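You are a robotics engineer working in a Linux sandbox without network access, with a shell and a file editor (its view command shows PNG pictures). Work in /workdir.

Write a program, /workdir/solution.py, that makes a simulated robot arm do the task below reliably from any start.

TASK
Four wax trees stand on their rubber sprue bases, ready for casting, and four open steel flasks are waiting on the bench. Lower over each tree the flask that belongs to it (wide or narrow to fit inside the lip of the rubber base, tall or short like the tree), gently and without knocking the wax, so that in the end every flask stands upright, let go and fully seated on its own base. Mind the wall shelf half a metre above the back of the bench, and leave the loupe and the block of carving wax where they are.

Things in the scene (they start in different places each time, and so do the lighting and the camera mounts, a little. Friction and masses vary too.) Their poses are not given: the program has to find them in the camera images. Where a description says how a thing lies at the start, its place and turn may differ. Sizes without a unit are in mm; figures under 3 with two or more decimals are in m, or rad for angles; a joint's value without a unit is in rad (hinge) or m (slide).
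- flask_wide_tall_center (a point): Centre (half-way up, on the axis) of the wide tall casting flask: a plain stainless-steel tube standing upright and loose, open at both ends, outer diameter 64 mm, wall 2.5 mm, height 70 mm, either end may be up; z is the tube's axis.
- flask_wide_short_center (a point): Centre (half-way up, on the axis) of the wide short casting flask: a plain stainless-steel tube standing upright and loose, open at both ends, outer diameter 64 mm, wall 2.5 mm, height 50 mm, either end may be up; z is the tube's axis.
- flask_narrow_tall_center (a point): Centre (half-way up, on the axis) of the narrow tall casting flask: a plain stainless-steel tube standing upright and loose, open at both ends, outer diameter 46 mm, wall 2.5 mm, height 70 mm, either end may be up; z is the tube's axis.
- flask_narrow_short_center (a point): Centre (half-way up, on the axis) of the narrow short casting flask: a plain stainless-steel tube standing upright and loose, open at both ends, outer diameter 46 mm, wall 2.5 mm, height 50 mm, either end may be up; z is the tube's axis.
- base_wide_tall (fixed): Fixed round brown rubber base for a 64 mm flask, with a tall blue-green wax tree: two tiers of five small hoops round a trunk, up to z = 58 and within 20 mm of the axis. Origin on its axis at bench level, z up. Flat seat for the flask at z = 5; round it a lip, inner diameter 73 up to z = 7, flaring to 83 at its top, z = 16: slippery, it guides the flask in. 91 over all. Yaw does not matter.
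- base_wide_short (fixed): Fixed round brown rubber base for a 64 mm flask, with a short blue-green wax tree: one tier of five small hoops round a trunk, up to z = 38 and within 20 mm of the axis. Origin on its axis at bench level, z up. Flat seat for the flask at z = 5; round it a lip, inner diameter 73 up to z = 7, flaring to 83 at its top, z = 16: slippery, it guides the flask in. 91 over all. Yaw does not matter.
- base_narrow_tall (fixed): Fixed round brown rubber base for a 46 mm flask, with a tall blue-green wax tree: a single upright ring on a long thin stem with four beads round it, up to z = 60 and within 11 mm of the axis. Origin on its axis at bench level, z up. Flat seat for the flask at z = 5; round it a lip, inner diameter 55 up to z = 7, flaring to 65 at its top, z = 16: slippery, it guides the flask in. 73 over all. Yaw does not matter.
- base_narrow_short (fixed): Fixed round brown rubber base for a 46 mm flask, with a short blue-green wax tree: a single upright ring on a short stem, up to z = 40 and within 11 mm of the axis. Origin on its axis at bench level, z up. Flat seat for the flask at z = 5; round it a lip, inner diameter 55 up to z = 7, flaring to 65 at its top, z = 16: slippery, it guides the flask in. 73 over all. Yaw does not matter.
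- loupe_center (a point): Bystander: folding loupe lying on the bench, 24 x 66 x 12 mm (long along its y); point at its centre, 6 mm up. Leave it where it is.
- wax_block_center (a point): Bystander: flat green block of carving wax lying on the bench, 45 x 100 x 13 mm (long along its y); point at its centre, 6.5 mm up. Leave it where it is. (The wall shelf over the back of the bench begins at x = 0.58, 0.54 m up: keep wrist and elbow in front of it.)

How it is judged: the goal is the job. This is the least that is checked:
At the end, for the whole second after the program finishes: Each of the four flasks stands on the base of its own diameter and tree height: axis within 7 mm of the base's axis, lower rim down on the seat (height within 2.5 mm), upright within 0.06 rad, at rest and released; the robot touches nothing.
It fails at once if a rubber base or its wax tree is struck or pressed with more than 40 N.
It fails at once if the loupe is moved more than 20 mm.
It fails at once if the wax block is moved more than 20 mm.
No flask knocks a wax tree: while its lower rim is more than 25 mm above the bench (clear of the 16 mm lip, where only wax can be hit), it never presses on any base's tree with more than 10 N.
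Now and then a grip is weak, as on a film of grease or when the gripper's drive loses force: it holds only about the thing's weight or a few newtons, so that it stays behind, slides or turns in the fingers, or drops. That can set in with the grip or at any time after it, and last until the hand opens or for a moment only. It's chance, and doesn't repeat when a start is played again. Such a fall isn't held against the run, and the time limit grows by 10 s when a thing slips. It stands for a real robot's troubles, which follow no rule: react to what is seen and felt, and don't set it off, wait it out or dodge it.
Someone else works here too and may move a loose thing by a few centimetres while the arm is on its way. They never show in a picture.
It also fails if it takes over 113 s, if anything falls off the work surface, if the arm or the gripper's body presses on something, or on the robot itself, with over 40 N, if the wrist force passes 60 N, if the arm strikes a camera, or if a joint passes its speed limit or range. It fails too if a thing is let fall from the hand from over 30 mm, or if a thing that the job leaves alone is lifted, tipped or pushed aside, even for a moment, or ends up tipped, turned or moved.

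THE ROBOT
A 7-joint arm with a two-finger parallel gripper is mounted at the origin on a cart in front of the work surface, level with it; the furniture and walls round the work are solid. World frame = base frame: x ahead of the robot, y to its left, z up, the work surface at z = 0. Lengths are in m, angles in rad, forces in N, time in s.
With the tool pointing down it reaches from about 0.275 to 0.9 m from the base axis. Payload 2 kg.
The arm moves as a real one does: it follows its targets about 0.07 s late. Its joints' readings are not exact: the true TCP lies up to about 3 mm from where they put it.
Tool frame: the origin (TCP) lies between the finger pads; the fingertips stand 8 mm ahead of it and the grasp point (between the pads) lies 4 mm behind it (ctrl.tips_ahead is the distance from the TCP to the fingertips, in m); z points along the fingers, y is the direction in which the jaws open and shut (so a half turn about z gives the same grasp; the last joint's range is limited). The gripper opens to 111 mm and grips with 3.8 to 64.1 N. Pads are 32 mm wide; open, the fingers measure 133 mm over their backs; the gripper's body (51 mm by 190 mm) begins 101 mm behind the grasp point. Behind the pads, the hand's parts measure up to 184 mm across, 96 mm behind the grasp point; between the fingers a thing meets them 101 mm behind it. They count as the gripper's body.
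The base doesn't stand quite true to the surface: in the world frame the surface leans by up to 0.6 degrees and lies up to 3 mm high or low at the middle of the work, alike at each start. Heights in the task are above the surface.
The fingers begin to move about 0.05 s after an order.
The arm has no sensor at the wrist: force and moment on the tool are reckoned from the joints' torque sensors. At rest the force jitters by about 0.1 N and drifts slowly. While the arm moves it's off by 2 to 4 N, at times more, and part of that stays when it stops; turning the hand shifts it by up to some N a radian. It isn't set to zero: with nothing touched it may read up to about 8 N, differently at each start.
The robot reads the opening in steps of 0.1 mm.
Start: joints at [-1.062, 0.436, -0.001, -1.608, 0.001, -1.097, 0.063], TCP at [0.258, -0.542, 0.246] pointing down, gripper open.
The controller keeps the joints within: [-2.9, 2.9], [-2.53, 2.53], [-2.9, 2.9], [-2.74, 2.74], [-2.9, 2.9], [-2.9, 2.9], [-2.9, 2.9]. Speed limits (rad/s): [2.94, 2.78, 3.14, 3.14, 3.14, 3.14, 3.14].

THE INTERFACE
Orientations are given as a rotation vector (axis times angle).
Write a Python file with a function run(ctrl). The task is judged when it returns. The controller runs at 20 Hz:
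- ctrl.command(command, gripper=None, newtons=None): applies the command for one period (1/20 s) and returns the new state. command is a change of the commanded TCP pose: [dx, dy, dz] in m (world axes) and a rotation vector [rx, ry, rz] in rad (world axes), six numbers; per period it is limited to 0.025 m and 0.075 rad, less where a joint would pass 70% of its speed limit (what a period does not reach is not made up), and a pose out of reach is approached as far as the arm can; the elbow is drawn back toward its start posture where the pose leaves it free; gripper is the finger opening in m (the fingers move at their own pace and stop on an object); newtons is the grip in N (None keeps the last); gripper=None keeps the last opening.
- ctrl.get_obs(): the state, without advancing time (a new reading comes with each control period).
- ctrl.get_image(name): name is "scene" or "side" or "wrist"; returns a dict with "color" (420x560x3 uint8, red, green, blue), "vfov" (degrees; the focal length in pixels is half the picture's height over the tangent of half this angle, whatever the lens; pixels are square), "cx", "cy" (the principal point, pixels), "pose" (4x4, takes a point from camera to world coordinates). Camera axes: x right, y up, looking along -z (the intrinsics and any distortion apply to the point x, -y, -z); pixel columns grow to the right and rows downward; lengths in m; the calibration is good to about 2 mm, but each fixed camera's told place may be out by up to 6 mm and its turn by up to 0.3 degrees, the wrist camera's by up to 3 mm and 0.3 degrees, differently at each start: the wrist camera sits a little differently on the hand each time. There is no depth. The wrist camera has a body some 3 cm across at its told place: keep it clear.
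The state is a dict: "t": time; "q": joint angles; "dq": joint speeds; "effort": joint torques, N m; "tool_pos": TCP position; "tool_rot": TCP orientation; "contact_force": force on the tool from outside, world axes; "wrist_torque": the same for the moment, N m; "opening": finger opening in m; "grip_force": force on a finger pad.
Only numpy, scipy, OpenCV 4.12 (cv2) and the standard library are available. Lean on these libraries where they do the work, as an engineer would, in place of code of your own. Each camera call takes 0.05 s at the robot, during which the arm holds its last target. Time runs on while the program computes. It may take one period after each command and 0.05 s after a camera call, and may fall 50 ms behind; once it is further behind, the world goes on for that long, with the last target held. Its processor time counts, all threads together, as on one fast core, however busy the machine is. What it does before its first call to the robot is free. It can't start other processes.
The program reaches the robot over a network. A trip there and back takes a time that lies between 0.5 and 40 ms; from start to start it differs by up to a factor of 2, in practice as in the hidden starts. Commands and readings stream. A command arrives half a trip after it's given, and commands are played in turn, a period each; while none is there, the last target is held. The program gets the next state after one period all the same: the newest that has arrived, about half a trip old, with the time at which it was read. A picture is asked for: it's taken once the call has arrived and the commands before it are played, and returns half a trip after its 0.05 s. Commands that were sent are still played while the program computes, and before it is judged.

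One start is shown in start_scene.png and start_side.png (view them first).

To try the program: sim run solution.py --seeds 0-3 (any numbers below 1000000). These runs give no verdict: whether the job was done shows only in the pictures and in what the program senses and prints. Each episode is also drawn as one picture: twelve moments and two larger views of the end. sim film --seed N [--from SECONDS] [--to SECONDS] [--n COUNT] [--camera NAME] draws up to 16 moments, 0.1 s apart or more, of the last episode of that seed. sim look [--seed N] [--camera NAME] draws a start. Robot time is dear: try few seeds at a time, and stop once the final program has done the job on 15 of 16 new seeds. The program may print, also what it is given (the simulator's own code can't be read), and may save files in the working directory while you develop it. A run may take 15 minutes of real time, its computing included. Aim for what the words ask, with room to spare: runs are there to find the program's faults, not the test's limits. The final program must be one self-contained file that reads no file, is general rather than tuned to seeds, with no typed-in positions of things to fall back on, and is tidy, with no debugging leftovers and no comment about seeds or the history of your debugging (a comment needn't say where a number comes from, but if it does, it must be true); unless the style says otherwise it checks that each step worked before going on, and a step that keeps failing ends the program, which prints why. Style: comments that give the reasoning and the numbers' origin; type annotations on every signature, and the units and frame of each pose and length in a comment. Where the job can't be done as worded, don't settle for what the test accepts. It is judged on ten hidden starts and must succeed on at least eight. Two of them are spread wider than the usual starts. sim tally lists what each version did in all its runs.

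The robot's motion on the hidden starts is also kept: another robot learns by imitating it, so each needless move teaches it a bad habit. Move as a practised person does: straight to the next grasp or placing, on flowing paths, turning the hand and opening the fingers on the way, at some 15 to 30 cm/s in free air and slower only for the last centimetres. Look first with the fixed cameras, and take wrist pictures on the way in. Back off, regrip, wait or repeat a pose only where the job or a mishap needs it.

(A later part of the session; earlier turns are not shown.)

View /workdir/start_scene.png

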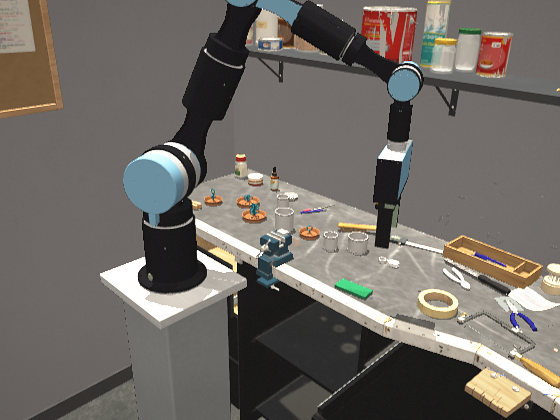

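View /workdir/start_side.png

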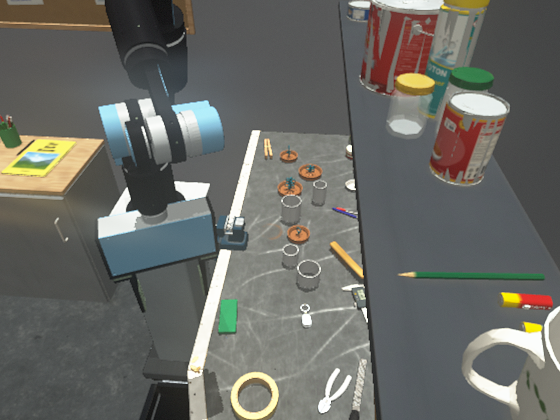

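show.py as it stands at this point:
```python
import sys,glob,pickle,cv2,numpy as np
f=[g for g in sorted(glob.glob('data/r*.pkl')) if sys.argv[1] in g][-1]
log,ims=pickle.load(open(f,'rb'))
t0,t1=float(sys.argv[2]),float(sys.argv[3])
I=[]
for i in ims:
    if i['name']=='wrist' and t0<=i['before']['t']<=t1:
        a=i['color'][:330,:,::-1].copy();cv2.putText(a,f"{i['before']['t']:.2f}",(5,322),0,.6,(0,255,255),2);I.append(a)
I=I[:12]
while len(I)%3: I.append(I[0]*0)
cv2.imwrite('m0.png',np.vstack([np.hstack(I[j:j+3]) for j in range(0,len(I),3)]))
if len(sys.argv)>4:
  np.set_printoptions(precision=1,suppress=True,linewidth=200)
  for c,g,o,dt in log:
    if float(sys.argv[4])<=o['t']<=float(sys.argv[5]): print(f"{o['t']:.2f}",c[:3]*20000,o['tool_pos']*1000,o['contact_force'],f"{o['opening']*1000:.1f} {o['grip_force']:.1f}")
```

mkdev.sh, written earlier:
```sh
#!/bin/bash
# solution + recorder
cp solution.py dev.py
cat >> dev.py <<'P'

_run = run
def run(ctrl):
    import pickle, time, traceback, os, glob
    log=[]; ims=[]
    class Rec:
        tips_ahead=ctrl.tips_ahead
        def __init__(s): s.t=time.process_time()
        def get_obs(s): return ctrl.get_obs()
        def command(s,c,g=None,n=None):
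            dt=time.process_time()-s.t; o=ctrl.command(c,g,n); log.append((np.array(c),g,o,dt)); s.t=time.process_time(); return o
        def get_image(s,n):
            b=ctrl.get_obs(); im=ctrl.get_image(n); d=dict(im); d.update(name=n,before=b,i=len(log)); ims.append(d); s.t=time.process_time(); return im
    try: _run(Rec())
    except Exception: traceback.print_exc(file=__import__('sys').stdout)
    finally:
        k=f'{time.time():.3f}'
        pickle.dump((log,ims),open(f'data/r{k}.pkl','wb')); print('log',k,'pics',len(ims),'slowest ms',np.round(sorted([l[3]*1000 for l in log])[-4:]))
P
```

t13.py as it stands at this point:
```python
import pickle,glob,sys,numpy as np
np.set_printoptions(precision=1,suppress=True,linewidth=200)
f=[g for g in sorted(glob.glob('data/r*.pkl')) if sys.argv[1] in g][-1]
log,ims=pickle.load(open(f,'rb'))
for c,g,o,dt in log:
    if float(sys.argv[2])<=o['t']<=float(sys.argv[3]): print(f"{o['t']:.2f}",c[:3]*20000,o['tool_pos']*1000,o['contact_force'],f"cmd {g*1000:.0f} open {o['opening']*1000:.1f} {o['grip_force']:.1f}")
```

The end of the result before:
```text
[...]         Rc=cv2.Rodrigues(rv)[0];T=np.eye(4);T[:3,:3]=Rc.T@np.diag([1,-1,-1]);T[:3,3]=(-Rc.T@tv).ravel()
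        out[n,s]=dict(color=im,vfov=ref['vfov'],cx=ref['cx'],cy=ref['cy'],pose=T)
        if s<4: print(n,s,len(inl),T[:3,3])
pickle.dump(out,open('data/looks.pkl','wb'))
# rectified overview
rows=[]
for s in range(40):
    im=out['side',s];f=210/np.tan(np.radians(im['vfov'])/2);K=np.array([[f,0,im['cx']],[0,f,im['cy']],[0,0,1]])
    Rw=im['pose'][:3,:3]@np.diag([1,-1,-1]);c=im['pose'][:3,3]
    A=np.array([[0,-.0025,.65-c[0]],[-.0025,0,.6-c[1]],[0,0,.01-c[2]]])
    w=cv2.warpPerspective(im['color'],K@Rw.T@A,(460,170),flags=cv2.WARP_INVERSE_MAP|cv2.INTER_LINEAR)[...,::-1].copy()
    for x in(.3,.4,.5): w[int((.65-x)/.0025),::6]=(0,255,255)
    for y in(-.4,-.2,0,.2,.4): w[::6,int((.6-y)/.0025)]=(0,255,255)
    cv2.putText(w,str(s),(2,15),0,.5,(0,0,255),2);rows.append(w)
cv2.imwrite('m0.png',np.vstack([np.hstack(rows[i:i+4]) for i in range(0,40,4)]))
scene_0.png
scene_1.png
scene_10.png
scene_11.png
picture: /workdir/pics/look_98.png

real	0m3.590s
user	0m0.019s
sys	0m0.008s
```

```bash
cd /workdir && cat > sheet.py <<'P'
import pickle,glob,sys,numpy as np,cv2
rows=[]
for tag in sys.argv[1:]:
    f=[g for g in sorted(glob.glob('data/r*.pkl')) if tag in g][-1]
    log,ims=pickle.load(open(f,'rb'));I=[]
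    for i in ims:
        k=i['i']
        if i['name']=='wrist' and k>4 and i['before']['grip_force']<1 and log[k-4][2]['grip_force']>1 and i['before']['tool_pos'][2]<.07:
            m=i['color'][160:315,190:370,::-1].copy();cv2.putText(m,f"{tag} {i['before']['t']:.1f}",(2,12),0,.4,(0,255,255),1);I.append(m)
    I=I[:5]
    while len(I)<5: I.append(I[0]*0)
    rows.append(np.hstack(I))
if len(rows)%2: rows.append(rows[0]*0)
cv2.imwrite('m0.png',np.vstack([np.hstack(rows[i:i+2]) for i in range(0,len(rows),2)]))
P
./mkdev.sh 0; sim run dev.py --seeds 40-47 | grep -v drawn | grep -v "DBG  held True" | cut -c1-170
```

```text
seed 40: ran (31.0 s, 0.31 s of it while the program computed)
  peaks (forces smoothed over 0.04 s; joint_speed as a share of its limit): {'wrist_N': 8.16, 'joint_speed': 0.27}
  printed:
      3.1 s  DBG holding narrow tall [ 0.1 -2.7 41.6] [ 0.001  0.    -1.   ] 0.0462 pose [ 0.439 -0.354  0.036 -0.3    0.   ]
      4.5 s  the narrow tall flask is slipping
     10.8 s  DBG  touch at -2.2 [-0.5  0.8  8.1] maxpush 1.2
     10.9 s  DBG  released 0.72 [ 0.1 -0.3  5.3] 0.011
     10.9 s  the narrow tall flask is seated
     13.4 s  DBG holding wide short [ 0.5 -2.5 34.6] [ 0.001 -0.001 -1.   ] 0.0649 pose [ 0.486  0.232  0.032 -0.3    0.   ]
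     16.3 s  DBG  touch at -0.8 [-0.7  0.2  9.5] maxpush 1.2
     16.4 s  DBG  released 0.76 [ 0.6 -0.4  5.4] 0.011
     16.4 s  the wide short flask is seated
     18.9 s  DBG holding narrow short [ 0.1 -2.4 34.8] [ 0.001 -0.001 -1.   ] 0.0456 pose [ 0.401  0.206  0.03  -0.3    0.   ]
     23.0 s  DBG  touch at 0.5 [-0.5  1.2  6.5] maxpush 1.3
     23.2 s  DBG  released 0.71 [ 1.2 -0.5  6.9] 0.012
     23.2 s  the narrow short flask is seated
     26.0 s  DBG holding wide tall [-0.3 -2.6 42. ] [ 0.002 -0.001 -1.   ] 0.0643 pose [ 0.43  -0.103  0.038 -0.3    0.   ]
     28.8 s  DBG  touch at -2.4 [-0.2  2.  11.4] maxpush 1.4
     28.9 s  DBG  released 0.72 [ 0.5 -0.6  4.4] 0.011
     28.9 s  the wide tall flask is seated
    log 1799218043.767 pics 25 slowest ms [ 51.  52.  60. 324.]
seed 41: ran (27.63 s, 0.3 s of it while the program computed)
  peaks (forces smoothed over 0.04 s; joint_speed as a share of its limit): {'wrist_N': 8.64, 'joint_speed': 0.24}; upsets: ['flask_wide_tall was moved 15 mm at 6.0 s']
  printed:
      2.9 s  DBG holding narrow short [ 0.1 -0.6 34.3] [ 0. -0. -1.] 0.0464 pose [ 0.534 -0.436  0.035 -0.3    0.   ]
      3.2 s  the narrow short flask is slipping
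      3.5 s  DBG  touch at -0.8 [-1.  -0.5  5.4] maxpush 0.0
      3.6 s  DBG  released 0.69 [  51.8 -654.2    1.6] 0.005
      4.2 s  DBG holding narrow short [-0.3 -0.8 33.5] [ 0.002  0.004 -1.   ] 0.0448 pose [ 0.538 -0.438  0.036 -0.3    0.   ]
      8.7 s  DBG  touch at 3.2 [ 0.2 -0.   4.2] maxpush 1.1
      8.8 s  DBG  released 0.74 [ 1.1 -0.4  8.9] 0.004
      8.8 s  the narrow short flask is seated
     10.9 s  DBG holding narrow tall [ 0.2 -0.5 41.6] [ 0.001 -0.001 -1.   ] 0.0464 pose [ 0.551  0.112  0.044 -0.3    0.   ]
     14.0 s  DBG  touch at 1.4 [-1.5 -0.7 11.6] maxpush 1.2
     14.1 s  DBG  released 0.72 [ 1.  -0.4  7.3] 0.006
     14.1 s  the narrow tall flask is seated
     16.6 s  DBG holding wide short [ 0.2 -0.5 34.8] [ 0.001 -0.001 -1.   ] 0.0640 pose [ 0.348  0.24   0.037 -0.3    0.   ]
     20.0 s  DBG  touch at 0.5 [-1.  -0.7 11. ] maxpush 1.1
     20.1 s  DBG  released 0.74 [ 0.8 -0.3  6. ] 0.001
     20.1 s  the wide short flask is seated
     22.3 s  DBG holding wide tall [-0.1 -0.5 41.9] [ 0.002 -0.001 -1.   ] 0.0649 pose [ 0.408  0.105  0.043 -0.3    0.   ]
     25.5 s  DBG  touch at 0.3 [ 0.1  1.9 12.6] maxpush 1.1
     25.6 s  DBG  released 0.73 [ 1.  -0.5  7.1] 0.005
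     25.6 s  the wide tall flask is seated
    log 1799217954.303 pics 23 slowest ms [ 44.  48.  51. 323.]
seed 42: ran (27.4 s, 0.29 s of it while the program computed)
  peaks (forces smoothed over 0.04 s; joint_speed as a share of its limit): {'wrist_N': 7.74, 'joint_speed': 0.22}
  printed:
      2.6 s  DBG holding wide tall [ 0.3 -1.5 41.8] [ 0.002  0.    -1.   ] 0.0637 pose [ 0.316 -0.327  0.04  -0.3    0.   ]
      5.9 s  DBG  touch at -0.5 [ 0.7  0.8 10.9] maxpush 1.2
      6.0 s  DBG  released 0.73 [ 0.7 -0.7  6.6] 0.007
      6.0 s  the wide tall flask is seated
      8.9 s  DBG holding wide short [-1.  -1.9 34.5] [ 0.001  0.    -1.   ] 0.0633 pose [ 0.492 -0.43   0.032 -0.3    0.   ]
     14.1 s  DBG  touch at -1.3 [-0.  -0.2 11.3] maxpush 1.3
     14.2 s  DBG  released 0.76 [ 0.8 -0.4  5.9] 0.008
     14.2 s  the wide short flask is seated
     16.4 s  DBG holding narrow short [-0.3 -1.6 34.8] [ 0.001 -0.001 -1.   ] 0.0448 pose [ 0.396  0.281  0.034 -0.3    0.   ]
     19.5 s  DBG  touch at 0.3 [-0.5  0.3  9. ] maxpush 0.9
     19.6 s  DBG  released 0.77 [ 1.1 -0.3  7.6] 0.005
     19.6 s  the narrow short flask is seated
     22.3 s  DBG holding narrow tall [-0.7 -1.6 41.8] [ 0.001 -0.001 -1.   ] 0.0451 pose [ 0.48   0.239  0.041 -0.3    0.   ]
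     25.2 s  DBG  touch at 0.6 [ 0.1 -0.3 10.5] maxpush 1.5
     25.4 s  DBG  released 0.75 [ 0.9 -0.4  6.6] 0.007
     25.4 s  the narrow tall flask is seated
    log 1799217964.577 pics 23 slowest ms [ 47.  48.  51. 316.]
seed 43: ran (26.36 s, 0.31 s of it while the program computed)
  peaks (forces smoothed over 0.04 s; joint_speed as a share of its limit): {'wrist_N': 8.22, 'joint_speed': 0.22}
  printed:
      2.7 s  DBG holding narrow short [-2.1 -0.6 34.1] [ 0. -0. -1.] 0.0453 pose [ 0.478 -0.497  0.033 -0.3    0.   ]
      5.4 s  DBG  touch at -2.2 [-0.2  0.7 10.5] maxpush 1.1
      5.6 s  DBG  released 0.74 [ 0.5 -0.8  4. ] 0.022
      5.6 s  the narrow short flask is seated
      8.3 s  DBG holding narrow tall [ 0.2 -0.6 41.3] [ 0. -0. -1.] 0.0456 pose [ 0.538 -0.223  0.04  -0.3    0.   ]
     11.9 s  DBG  touch at 3.2 [-0.2  0.3  6.5] maxpush 1.2
     12.1 s  DBG  released 0.75 [ 1.2 -0.4 10.5] 0.009
     12.1 s  the narrow tall flask is seated
     14.5 s  DBG holding wide short [-0.2 -0.5 34.6] [ 0.001 -0.001 -1.   ] 0.0628 pose [ 0.502  0.223  0.034 -0.3    0.   ]
     17.4 s  DBG  touch at -2.6 [-0.8  0.6 10.3] maxpush 1.5
     17.5 s  DBG  released 0.79 [ 0.6 -0.5  4.4] 0.013
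     17.5 s  the wide short flask is seated
     20.4 s  DBG holding wide tall [-0.4 -0.5 41.7] [ 0.001 -0.    -1.   ] 0.0648 pose [ 0.433  0.308  0.042 -0.3    0.   ]
     24.2 s  DBG  touch at -2.3 [-0.5  0.8 11. ] maxpush 1.0
     24.4 s  DBG  released 0.80 [ 0.3 -0.3  3.9] 0.016
     24.4 s  the wide tall flask is seated
    log 1799218009.415 pics 23 slowest ms [ 46.  47.  48. 332.]
seed 44: ran (28.72 s, 0.28 s of it while the program computed)
  peaks (forces smoothed over 0.04 s; joint_speed as a share of its limit): {'wrist_N': 8.02, 'joint_speed': 0.23}
  printed:
      3.3 s  DBG holding narrow short [ 0.4 -2.5 34.4] [ 0.001 -0.    -1.   ] 0.0464 pose [ 0.447 -0.292  0.033 -0.3    0.   ]
      6.0 s  DBG  touch at -2.2 [ 0.8  0.8 10.4] maxpush 1.2
      6.2 s  DBG  released 0.72 [ 1.3 -0.9  6. ] 0.009
      6.2 s  the narrow short flask is seated
      8.7 s  DBG holding narrow tall [-0.4 -2.4 41.7] [ 0.001 -0.001 -1.   ] 0.0460 pose [ 0.446 -0.057  0.041 -0.3    0.   ]
     11.9 s  DBG  touch at -3.6 [-0.2 -0.1 10.8] maxpush 1.2
     12.0 s  DBG  released 0.68 [ 0.9 -0.7  3.8] 0.009
     12.0 s  the narrow tall flask is seated
     14.5 s  DBG holding wide short [ 0.5 -2.4 34.8] [ 0.001 -0.001 -1.   ] 0.0625 pose [ 0.502  0.087  0.036 -0.3    0.   ]
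     18.2 s  DBG  touch at 4.1 [-0.1  0.5  3.7] maxpush 3.0
     18.4 s  DBG  released 0.72 [ 0.7 -0.8  6.4] 0.008
     18.4 s  the wide short flask is seated
     23.6 s  DBG holding wide tall [ 0.3 -2.2 41.6] [ 0.001 -0.    -1.   ] 0.0642 pose [ 0.405  0.492  0.043 -0.3    0.   ]
     26.6 s  DBG  touch at -1.2 [-0.8  0.  12.1] maxpush 1.1
     26.7 s  DBG  released 0.72 [ 0.6 -0.3  5.1] 0.006
     26.7 s  the wide tall flask is seated
    log 1799218085.065 pics 26 slowest ms [ 51.  58.  59. 354.]
seed 45: ran (28.37 s, 0.28 s of it while the program computed)
  peaks (forces smoothed over 0.04 s; joint_speed as a share of its limit): {'wrist_N': 7.9, 'joint_speed': 0.21}
  printed:
      2.5 s  DBG holding narrow tall [-0.3 -0.8 41.1] [ 0. -0. -1.] 0.0462 pose [ 0.462 -0.494  0.038 -0.3    0.   ]
      7.0 s  DBG  touch at -1.2 [0.3 0.9 9.9] maxpush 1.2
      7.2 s  DBG  released 0.74 [ 0.9 -0.6  5.7] 0.007
      7.2 s  the narrow tall flask is seated
      9.3 s  DBG holding wide tall [-0.2 -0.7 41.8] [ 0.001 -0.001 -1.   ] 0.0627 pose [ 0.435  0.215  0.041 -0.3    0.   ]
     13.7 s  DBG  touch at -0.1 [ 0.1  1.6 11.4] maxpush 1.2
     13.9 s  DBG  released 0.75 [ 0.5 -0.9  5.9] 0.009
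     13.9 s  the wide tall flask is seated
     16.6 s  DBG holding narrow short [-0.  -0.6 34.8] [ 0.002 -0.001 -1.   ] 0.0459 pose [ 0.418 -0.108  0.031 -0.3    0.   ]
     19.3 s  DBG  touch at -0.8 [-0.8 -1.2 10.2] maxpush 1.2
     19.4 s  DBG  released 0.70 [ 1.1 -0.8  6.7] 0.007
     19.4 s  the narrow short flask is seated
     21.8 s  DBG holding wide short [-0.4 -0.7 34.6] [ 0.001  0.    -1.   ] 0.0648 pose [ 0.505 -0.167  0.033 -0.3    0.   ]
     26.2 s  DBG  touch at -0.0 [-0.   0.4  4. ] maxpush 1.4
     26.3 s  DBG  released 0.75 [ 0.6 -0.5  5.8] 0.004
     26.3 s  the wide short flask is seated
    log 1799218023.471 pics 20 slowest ms [ 45.  48.  52. 361.]
seed 46: ran (31.15 s, 0.33 s of it while the program computed)
  peaks (forces smoothed over 0.04 s; joint_speed as a share of its limit): {'wrist_N': 7.74, 'joint_speed': 0.22}
  printed:
      2.8 s  DBG holding narrow short [-0.8 -0.9 34.6] [ 0.001  0.    -1.   ] 0.0453 pose [ 0.482 -0.413  0.032 -0.3    0.   ]
      6.5 s  DBG  touch at -1.0 [0.2 0.7 9. ] maxpush 2.3
      6.6 s  DBG  released 0.78 [ 0.8 -0.9  6.2] 0.019
      6.6 s  the narrow short flask is seated
      9.2 s  DBG holding wide tall [-0.6 -0.8 41.5] [ 0.001 -0.001 -1.   ] 0.0628 pose [ 0.511 -0.283  0.04  -0.3    0.   ]
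      9.7 s  the wide tall flask is slipping
      9.9 s  the wide tall flask has left the fingers
     10.7 s  DBG search at [ 0.51  -0.28   0.117 -0.3    0.   ]: (array([ 0.511, -0.283,  0.035]), array([-0.01, -0.  ,  1.  ]))
     11.8 s  DBG holding wide tall [-0.2 -1.3 41.6] [-0.011  0.008 -1.   ] 0.0623 pose [ 0.511 -0.283  0.041 -0.3    0.   ]
     14.9 s  DBG  touch at 6.5 [-1.5 -2.1 11. ] maxpush 1.3
     15.0 s  DBG  released 0.70 [-2.4 -1.2  9.3] 0.017
     15.0 s  the wide tall flask is seated
     18.3 s  DBG holding wide short [-1.4 -1.  34.8] [ 0.002  0.    -1.   ] 0.0643 pose [ 0.38  -0.386  0.032 -0.3    0.   ]
     23.7 s  DBG  touch at -2.6 [-0.3  0.5  9.2] maxpush 2.1
     23.9 s  DBG  released 0.78 [ 0.8 -0.6  4.8] 0.009
     23.9 s  the wide short flask is seated
     26.3 s  DBG holding narrow tall [-0.  -0.7 41.6] [ 0.001 -0.001 -1.   ] 0.0464 pose [ 0.433  0.251  0.041 -0.3    0.   ]
     29.0 s  DBG  touch at -0.9 [-1.1 -0.4  9.1] maxpush 1.2
     29.1 s  DBG  released 0.78 [ 0.6 -0.4  5.5] 0.012
     29.1 s  the narrow tall flask is seated
    log 1799218106.912 pics 25 slowest ms [ 48.  51.  60. 361.]
seed 47: ran (30.32 s, 0.33 s of it while the program computed)
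  peaks (forces smoothed over 0.04 s; joint_speed as a share of its limit): {'wrist_N': 8.84, 'joint_speed': 0.2}
  printed:
      3.1 s  DBG holding narrow tall [-0.1 -0.9 41.6] [ 0.001  0.    -1.   ] 0.0464 pose [ 0.455 -0.384  0.037 -0.3    0.   ]
      8.2 s  DBG  touch at -2.5 [-2.  -0.4 12.1] maxpush 1.5
      8.3 s  DBG  released 0.73 [ 1.  -0.6  5. ] 0.006
      8.3 s  the narrow tall flask is seated
     11.0 s  DBG holding narrow short [-0.  -0.8 34.5] [ 0.001  0.    -1.   ] 0.0462 pose [ 0.553  0.203  0.031 -0.3    0.   ]
     14.8 s  DBG  touch at -1.5 [-0.   1.5 10.5] maxpush 1.1
     14.9 s  DBG  released 0.72 [ 1.1 -0.7  6.2] 0.002
     14.9 s  the narrow short flask is seated
     17.4 s  DBG holding wide short [-0.3 -0.8 34.8] [ 0.002 -0.    -1.   ] 0.0626 pose [ 0.514 -0.275  0.031 -0.3    0.   ]
     20.8 s  DBG  touch at -0.7 [ 0.4  1.2 11.7] maxpush 1.3
     20.9 s  DBG  released 0.79 [ 1.  -0.6  5.8] 0.004
     20.9 s  the wide short flask is seated
     24.6 s  DBG holding wide tall [ 0.2 -0.7 41.4] [ 0.001  0.    -1.   ] 0.0647 pose [ 0.44   0.465  0.04  -0.3    0.   ]
     28.1 s  DBG  touch at -2.7 [-0.9  0.2 12. ] maxpush 1.4
     28.3 s  DBG  released 0.80 [ 0.6 -0.6  4.2] 0.002
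     28.3 s  the wide tall flask is seated
    log 1799218162.369 pics 25 slowest ms [ 43.  51.  57. 364.]
8 run
```

```bash
cd /workdir && python3 sheet.py 043.767 954.303 964.577 009.415 085.065 023.471 106.912 162.369; cp m0.png m1.png; python3 t13.py 043.767 4.3 5.2; python3 show.py 043.767 3 11; cp m0.png m2.png; python3 show.py 085.065 18 24; python3 t13.py 106.912 14.3 15.1;python3 t13.py 954.303 2.8 3.7
```

View /workdir/m1.png

View /workdir/m0.png

```text
4.32 [ 11.3 279.8   0. ] [ 444.7 -217.2  132.4] [-1.3 -1.2 -0.7] cmd 34 open 46.2 12.0
4.37 [ 11.3 279.8   0. ] [ 445.3 -203.2  132.4] [ 0.2 -1.1 -0.5] cmd 34 open 46.2 12.0
4.42 [ 11.3 279.8   0. ] [ 445.8 -189.2  132.5] [-0.3 -0.8  0.6] cmd 34 open 45.9 11.7
4.47 [ 11.3 279.8   0. ] [ 446.4 -175.3  132.5] [-0.3 -0.   0.3] cmd 34 open 45.1 12.0
4.52 [  9.1 223.8   0. ] [ 446.9 -161.4  132.4] [-0.6  0.4 -0.3] cmd 34 open 44.9 30.0
4.57 [  6.2 153.9   0. ] [ 447.4 -148.6  132.5] [-1.1  1.6 -0. ] cmd 34 open 44.9 30.0
4.62 [ 3.4 83.9  0. ] [ 448.  -138.5  132.7] [-0.3  1.9 -0.1] cmd 34 open 44.9 30.0
4.67 [ 1.1 28.   0. ] [ 448.6 -132.2  132.9] [-1.2  1.9 -0.4] cmd 34 open 44.9 30.0
4.77 [0.  0.2 0. ] [ 449.  -130.7  133. ] [-0.9  0.2 -0.4] cmd 34 open 44.9 30.0
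4.82 [0.1 3.8 0. ] [ 448.3 -132.4  132.9] [-1.1  0.6 -0.8] cmd 34 open 44.9 30.0
4.87 [ 0.5 12.8  0. ] [ 447.7 -134.   132.7] [-1.3  0.9 -0.7] cmd 34 open 44.9 30.0
4.92 [ 1.  26.4  0. ] [ 447.4 -134.9  132.5] [-1.   0.7 -0.9] cmd 34 open 44.9 30.0
4.97 [ 1.7 43.3  0. ] [ 447.3 -134.8  132.3] [-1.3  0.5 -0.9] cmd 34 open 44.9 30.0
5.02 [ 2.4 61.8  0. ] [ 447.6 -133.3  132.3] [-1.4  0.5 -0.5] cmd 34 open 44.9 30.0
5.07 [ 3.1 80.2  0. ] [ 448.3 -130.5  132.2] [-0.8 -0.3 -0.7] cmd 34 open 44.9 30.0
5.12 [ 3.8 96.5  0. ] [ 448.8 -126.4  131.9] [-1.8 -0.9 -1. ] cmd 34 open 44.9 30.0
5.17 [  4.3 109.3   0. ] [ 448.9 -121.1  131.6] [-1.7 -0.7 -1.5] cmd 34 open 44.9 30.0
14.32 [   0.    0. -120.] [427.7  38.2 108.5] [ 2.1 -2.  -0.6] cmd 52 open 62.3 12.0
14.37 [   0.    0. -120.] [427.1  38.2 101.7] [ 3.  -2.5 -0.6] cmd 52 open 62.3 12.0
14.42 [   0.    0. -120.] [426.7  38.2  95.1] [ 1.9 -2.4 -0.4] cmd 52 open 62.3 12.0
14.47 [   0.    0. -120.] [426.6  38.2  88.9] [ 1.4 -2.3 -0.4] cmd 52 open 62.3 12.0
14.52 [   0.    0. -120.] [426.6  38.2  82.9] [ 0.6 -2.9 -0.3] cmd 52 open 62.3 12.0
14.57 [   0.     0.  -119.9] [426.6  38.1  77. ] [ 1.2 -2.5 -0.8] cmd 52 open 62.3 12.0
14.62 [   0.    0. -116.] [426.7  37.9  71.1] [ 0.8 -2.9 -1. ] cmd 52 open 62.3 12.0
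14.67 [   0.     0.  -102.7] [426.6  37.6  65.3] [ 1.7 -2.1 -0.5] cmd 52 open 62.3 12.0
14.72 [  0.    0.  -81.8] [426.4  37.5  59.8] [ 2.1 -1.6 -1.2] cmd 52 open 62.3 12.0
14.77 [  0.    0.  -59.6] [426.1  37.6  55.2] [ 1.  -2.  -0.9] cmd 52 open 62.3 4.5
14.82 [  0.    0.  -46.7] [425.9  37.8  51.6] [ 0.5 -2.2 -0.8] cmd 52 open 62.3 4.5
14.87 [  0.    0.  -31.4] [426.   37.9  49.4] [-0.5 -4.2 10.1] cmd 52 open 62.5 4.5
14.92 [0. 0. 0.] [426.4  38.   48.2] [-0.7 -3.8 10.3] cmd 86 open 62.5 4.5
14.97 [0. 0. 0.] [426.9  38.3  47.8] [ 0.6 -2.7  2.5] cmd 86 open 68.7 0.0
15.02 [0. 0. 0.] [426.9  38.6  47.8] [ 0.6 -2.6  2.5] cmd 86 open 79.1 0.0
2.81 [0. 0. 0.] [ 533.4 -436.1   34. ] [-1.3 -0.1  3.3] cmd 34 open 61.7 0.0
2.86 [0. 0. 0.] [ 533.7 -436.4   34.7] [-1.3 -0.1  3.4] cmd 34 open 50.0 0.0
2.91 [0. 0. 0.] [ 534.  -436.7   35.2] [-1.1 -0.3  1.8] cmd 34 open 46.4 12.0
3.01 [0. 0. 3.] [ 534.2 -436.8   35.5] [-1.3  0.   1.7] cmd 34 open 46.4 12.0
3.06 [ 0.   0.  20.8] [ 534.3 -436.7   35.7] [-1.3  0.1  2.5] cmd 34 open 46.4 12.0
3.11 [ 0.   0.  53.5] [ 534.6 -436.8   36.1] [-0.9 -0.1  1.9] cmd 34 open 46.4 12.0
3.16 [ 0.   0.  96.4] [ 534.3 -436.6   37.6] [-0.9  0.1  1.1] cmd 34 open 44.9 11.0
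3.21 [   1.3   -3.8 -121.5] [ 534.  -436.5   40.5] [-2.5  1.2  1.9] cmd 34 open 44.7 17.2
3.26 [0. 0. 0.] [ 534.9 -437.5   41.6] [-1.8  0.2  1.7] cmd 34 open 44.7 17.2
3.31 [0. 0. 0.] [ 535.3 -438.    40.9] [-1.9  0.   1.5] cmd 34 open 44.7 17.2
3.36 [0. 0. 0.] [ 534.9 -437.6   39.9] [-2.  -0.   3.8] cmd 34 open 44.7 17.2
3.46 [-4.4  0.7 -3.3] [ 534.7 -437.6   39. ] [-3.  -0.5  9.1] cmd 34 open 44.8 4.5
3.51 [0. 0. 0.] [ 534.7 -437.6   39. ] [-2.4 -0.3  9.4] cmd 68 open 44.8 4.5
3.56 [0. 0. 0.] [ 534.6 -437.4   38.8] [-1.9 -0.2  3.7] cmd 68 open 51.1 0.0
3.61 [0. 0. 0.] [ 534.3 -437.1   38.4] [-2.1  0.1  3.1] cmd 68 open 61.2 0.0
```

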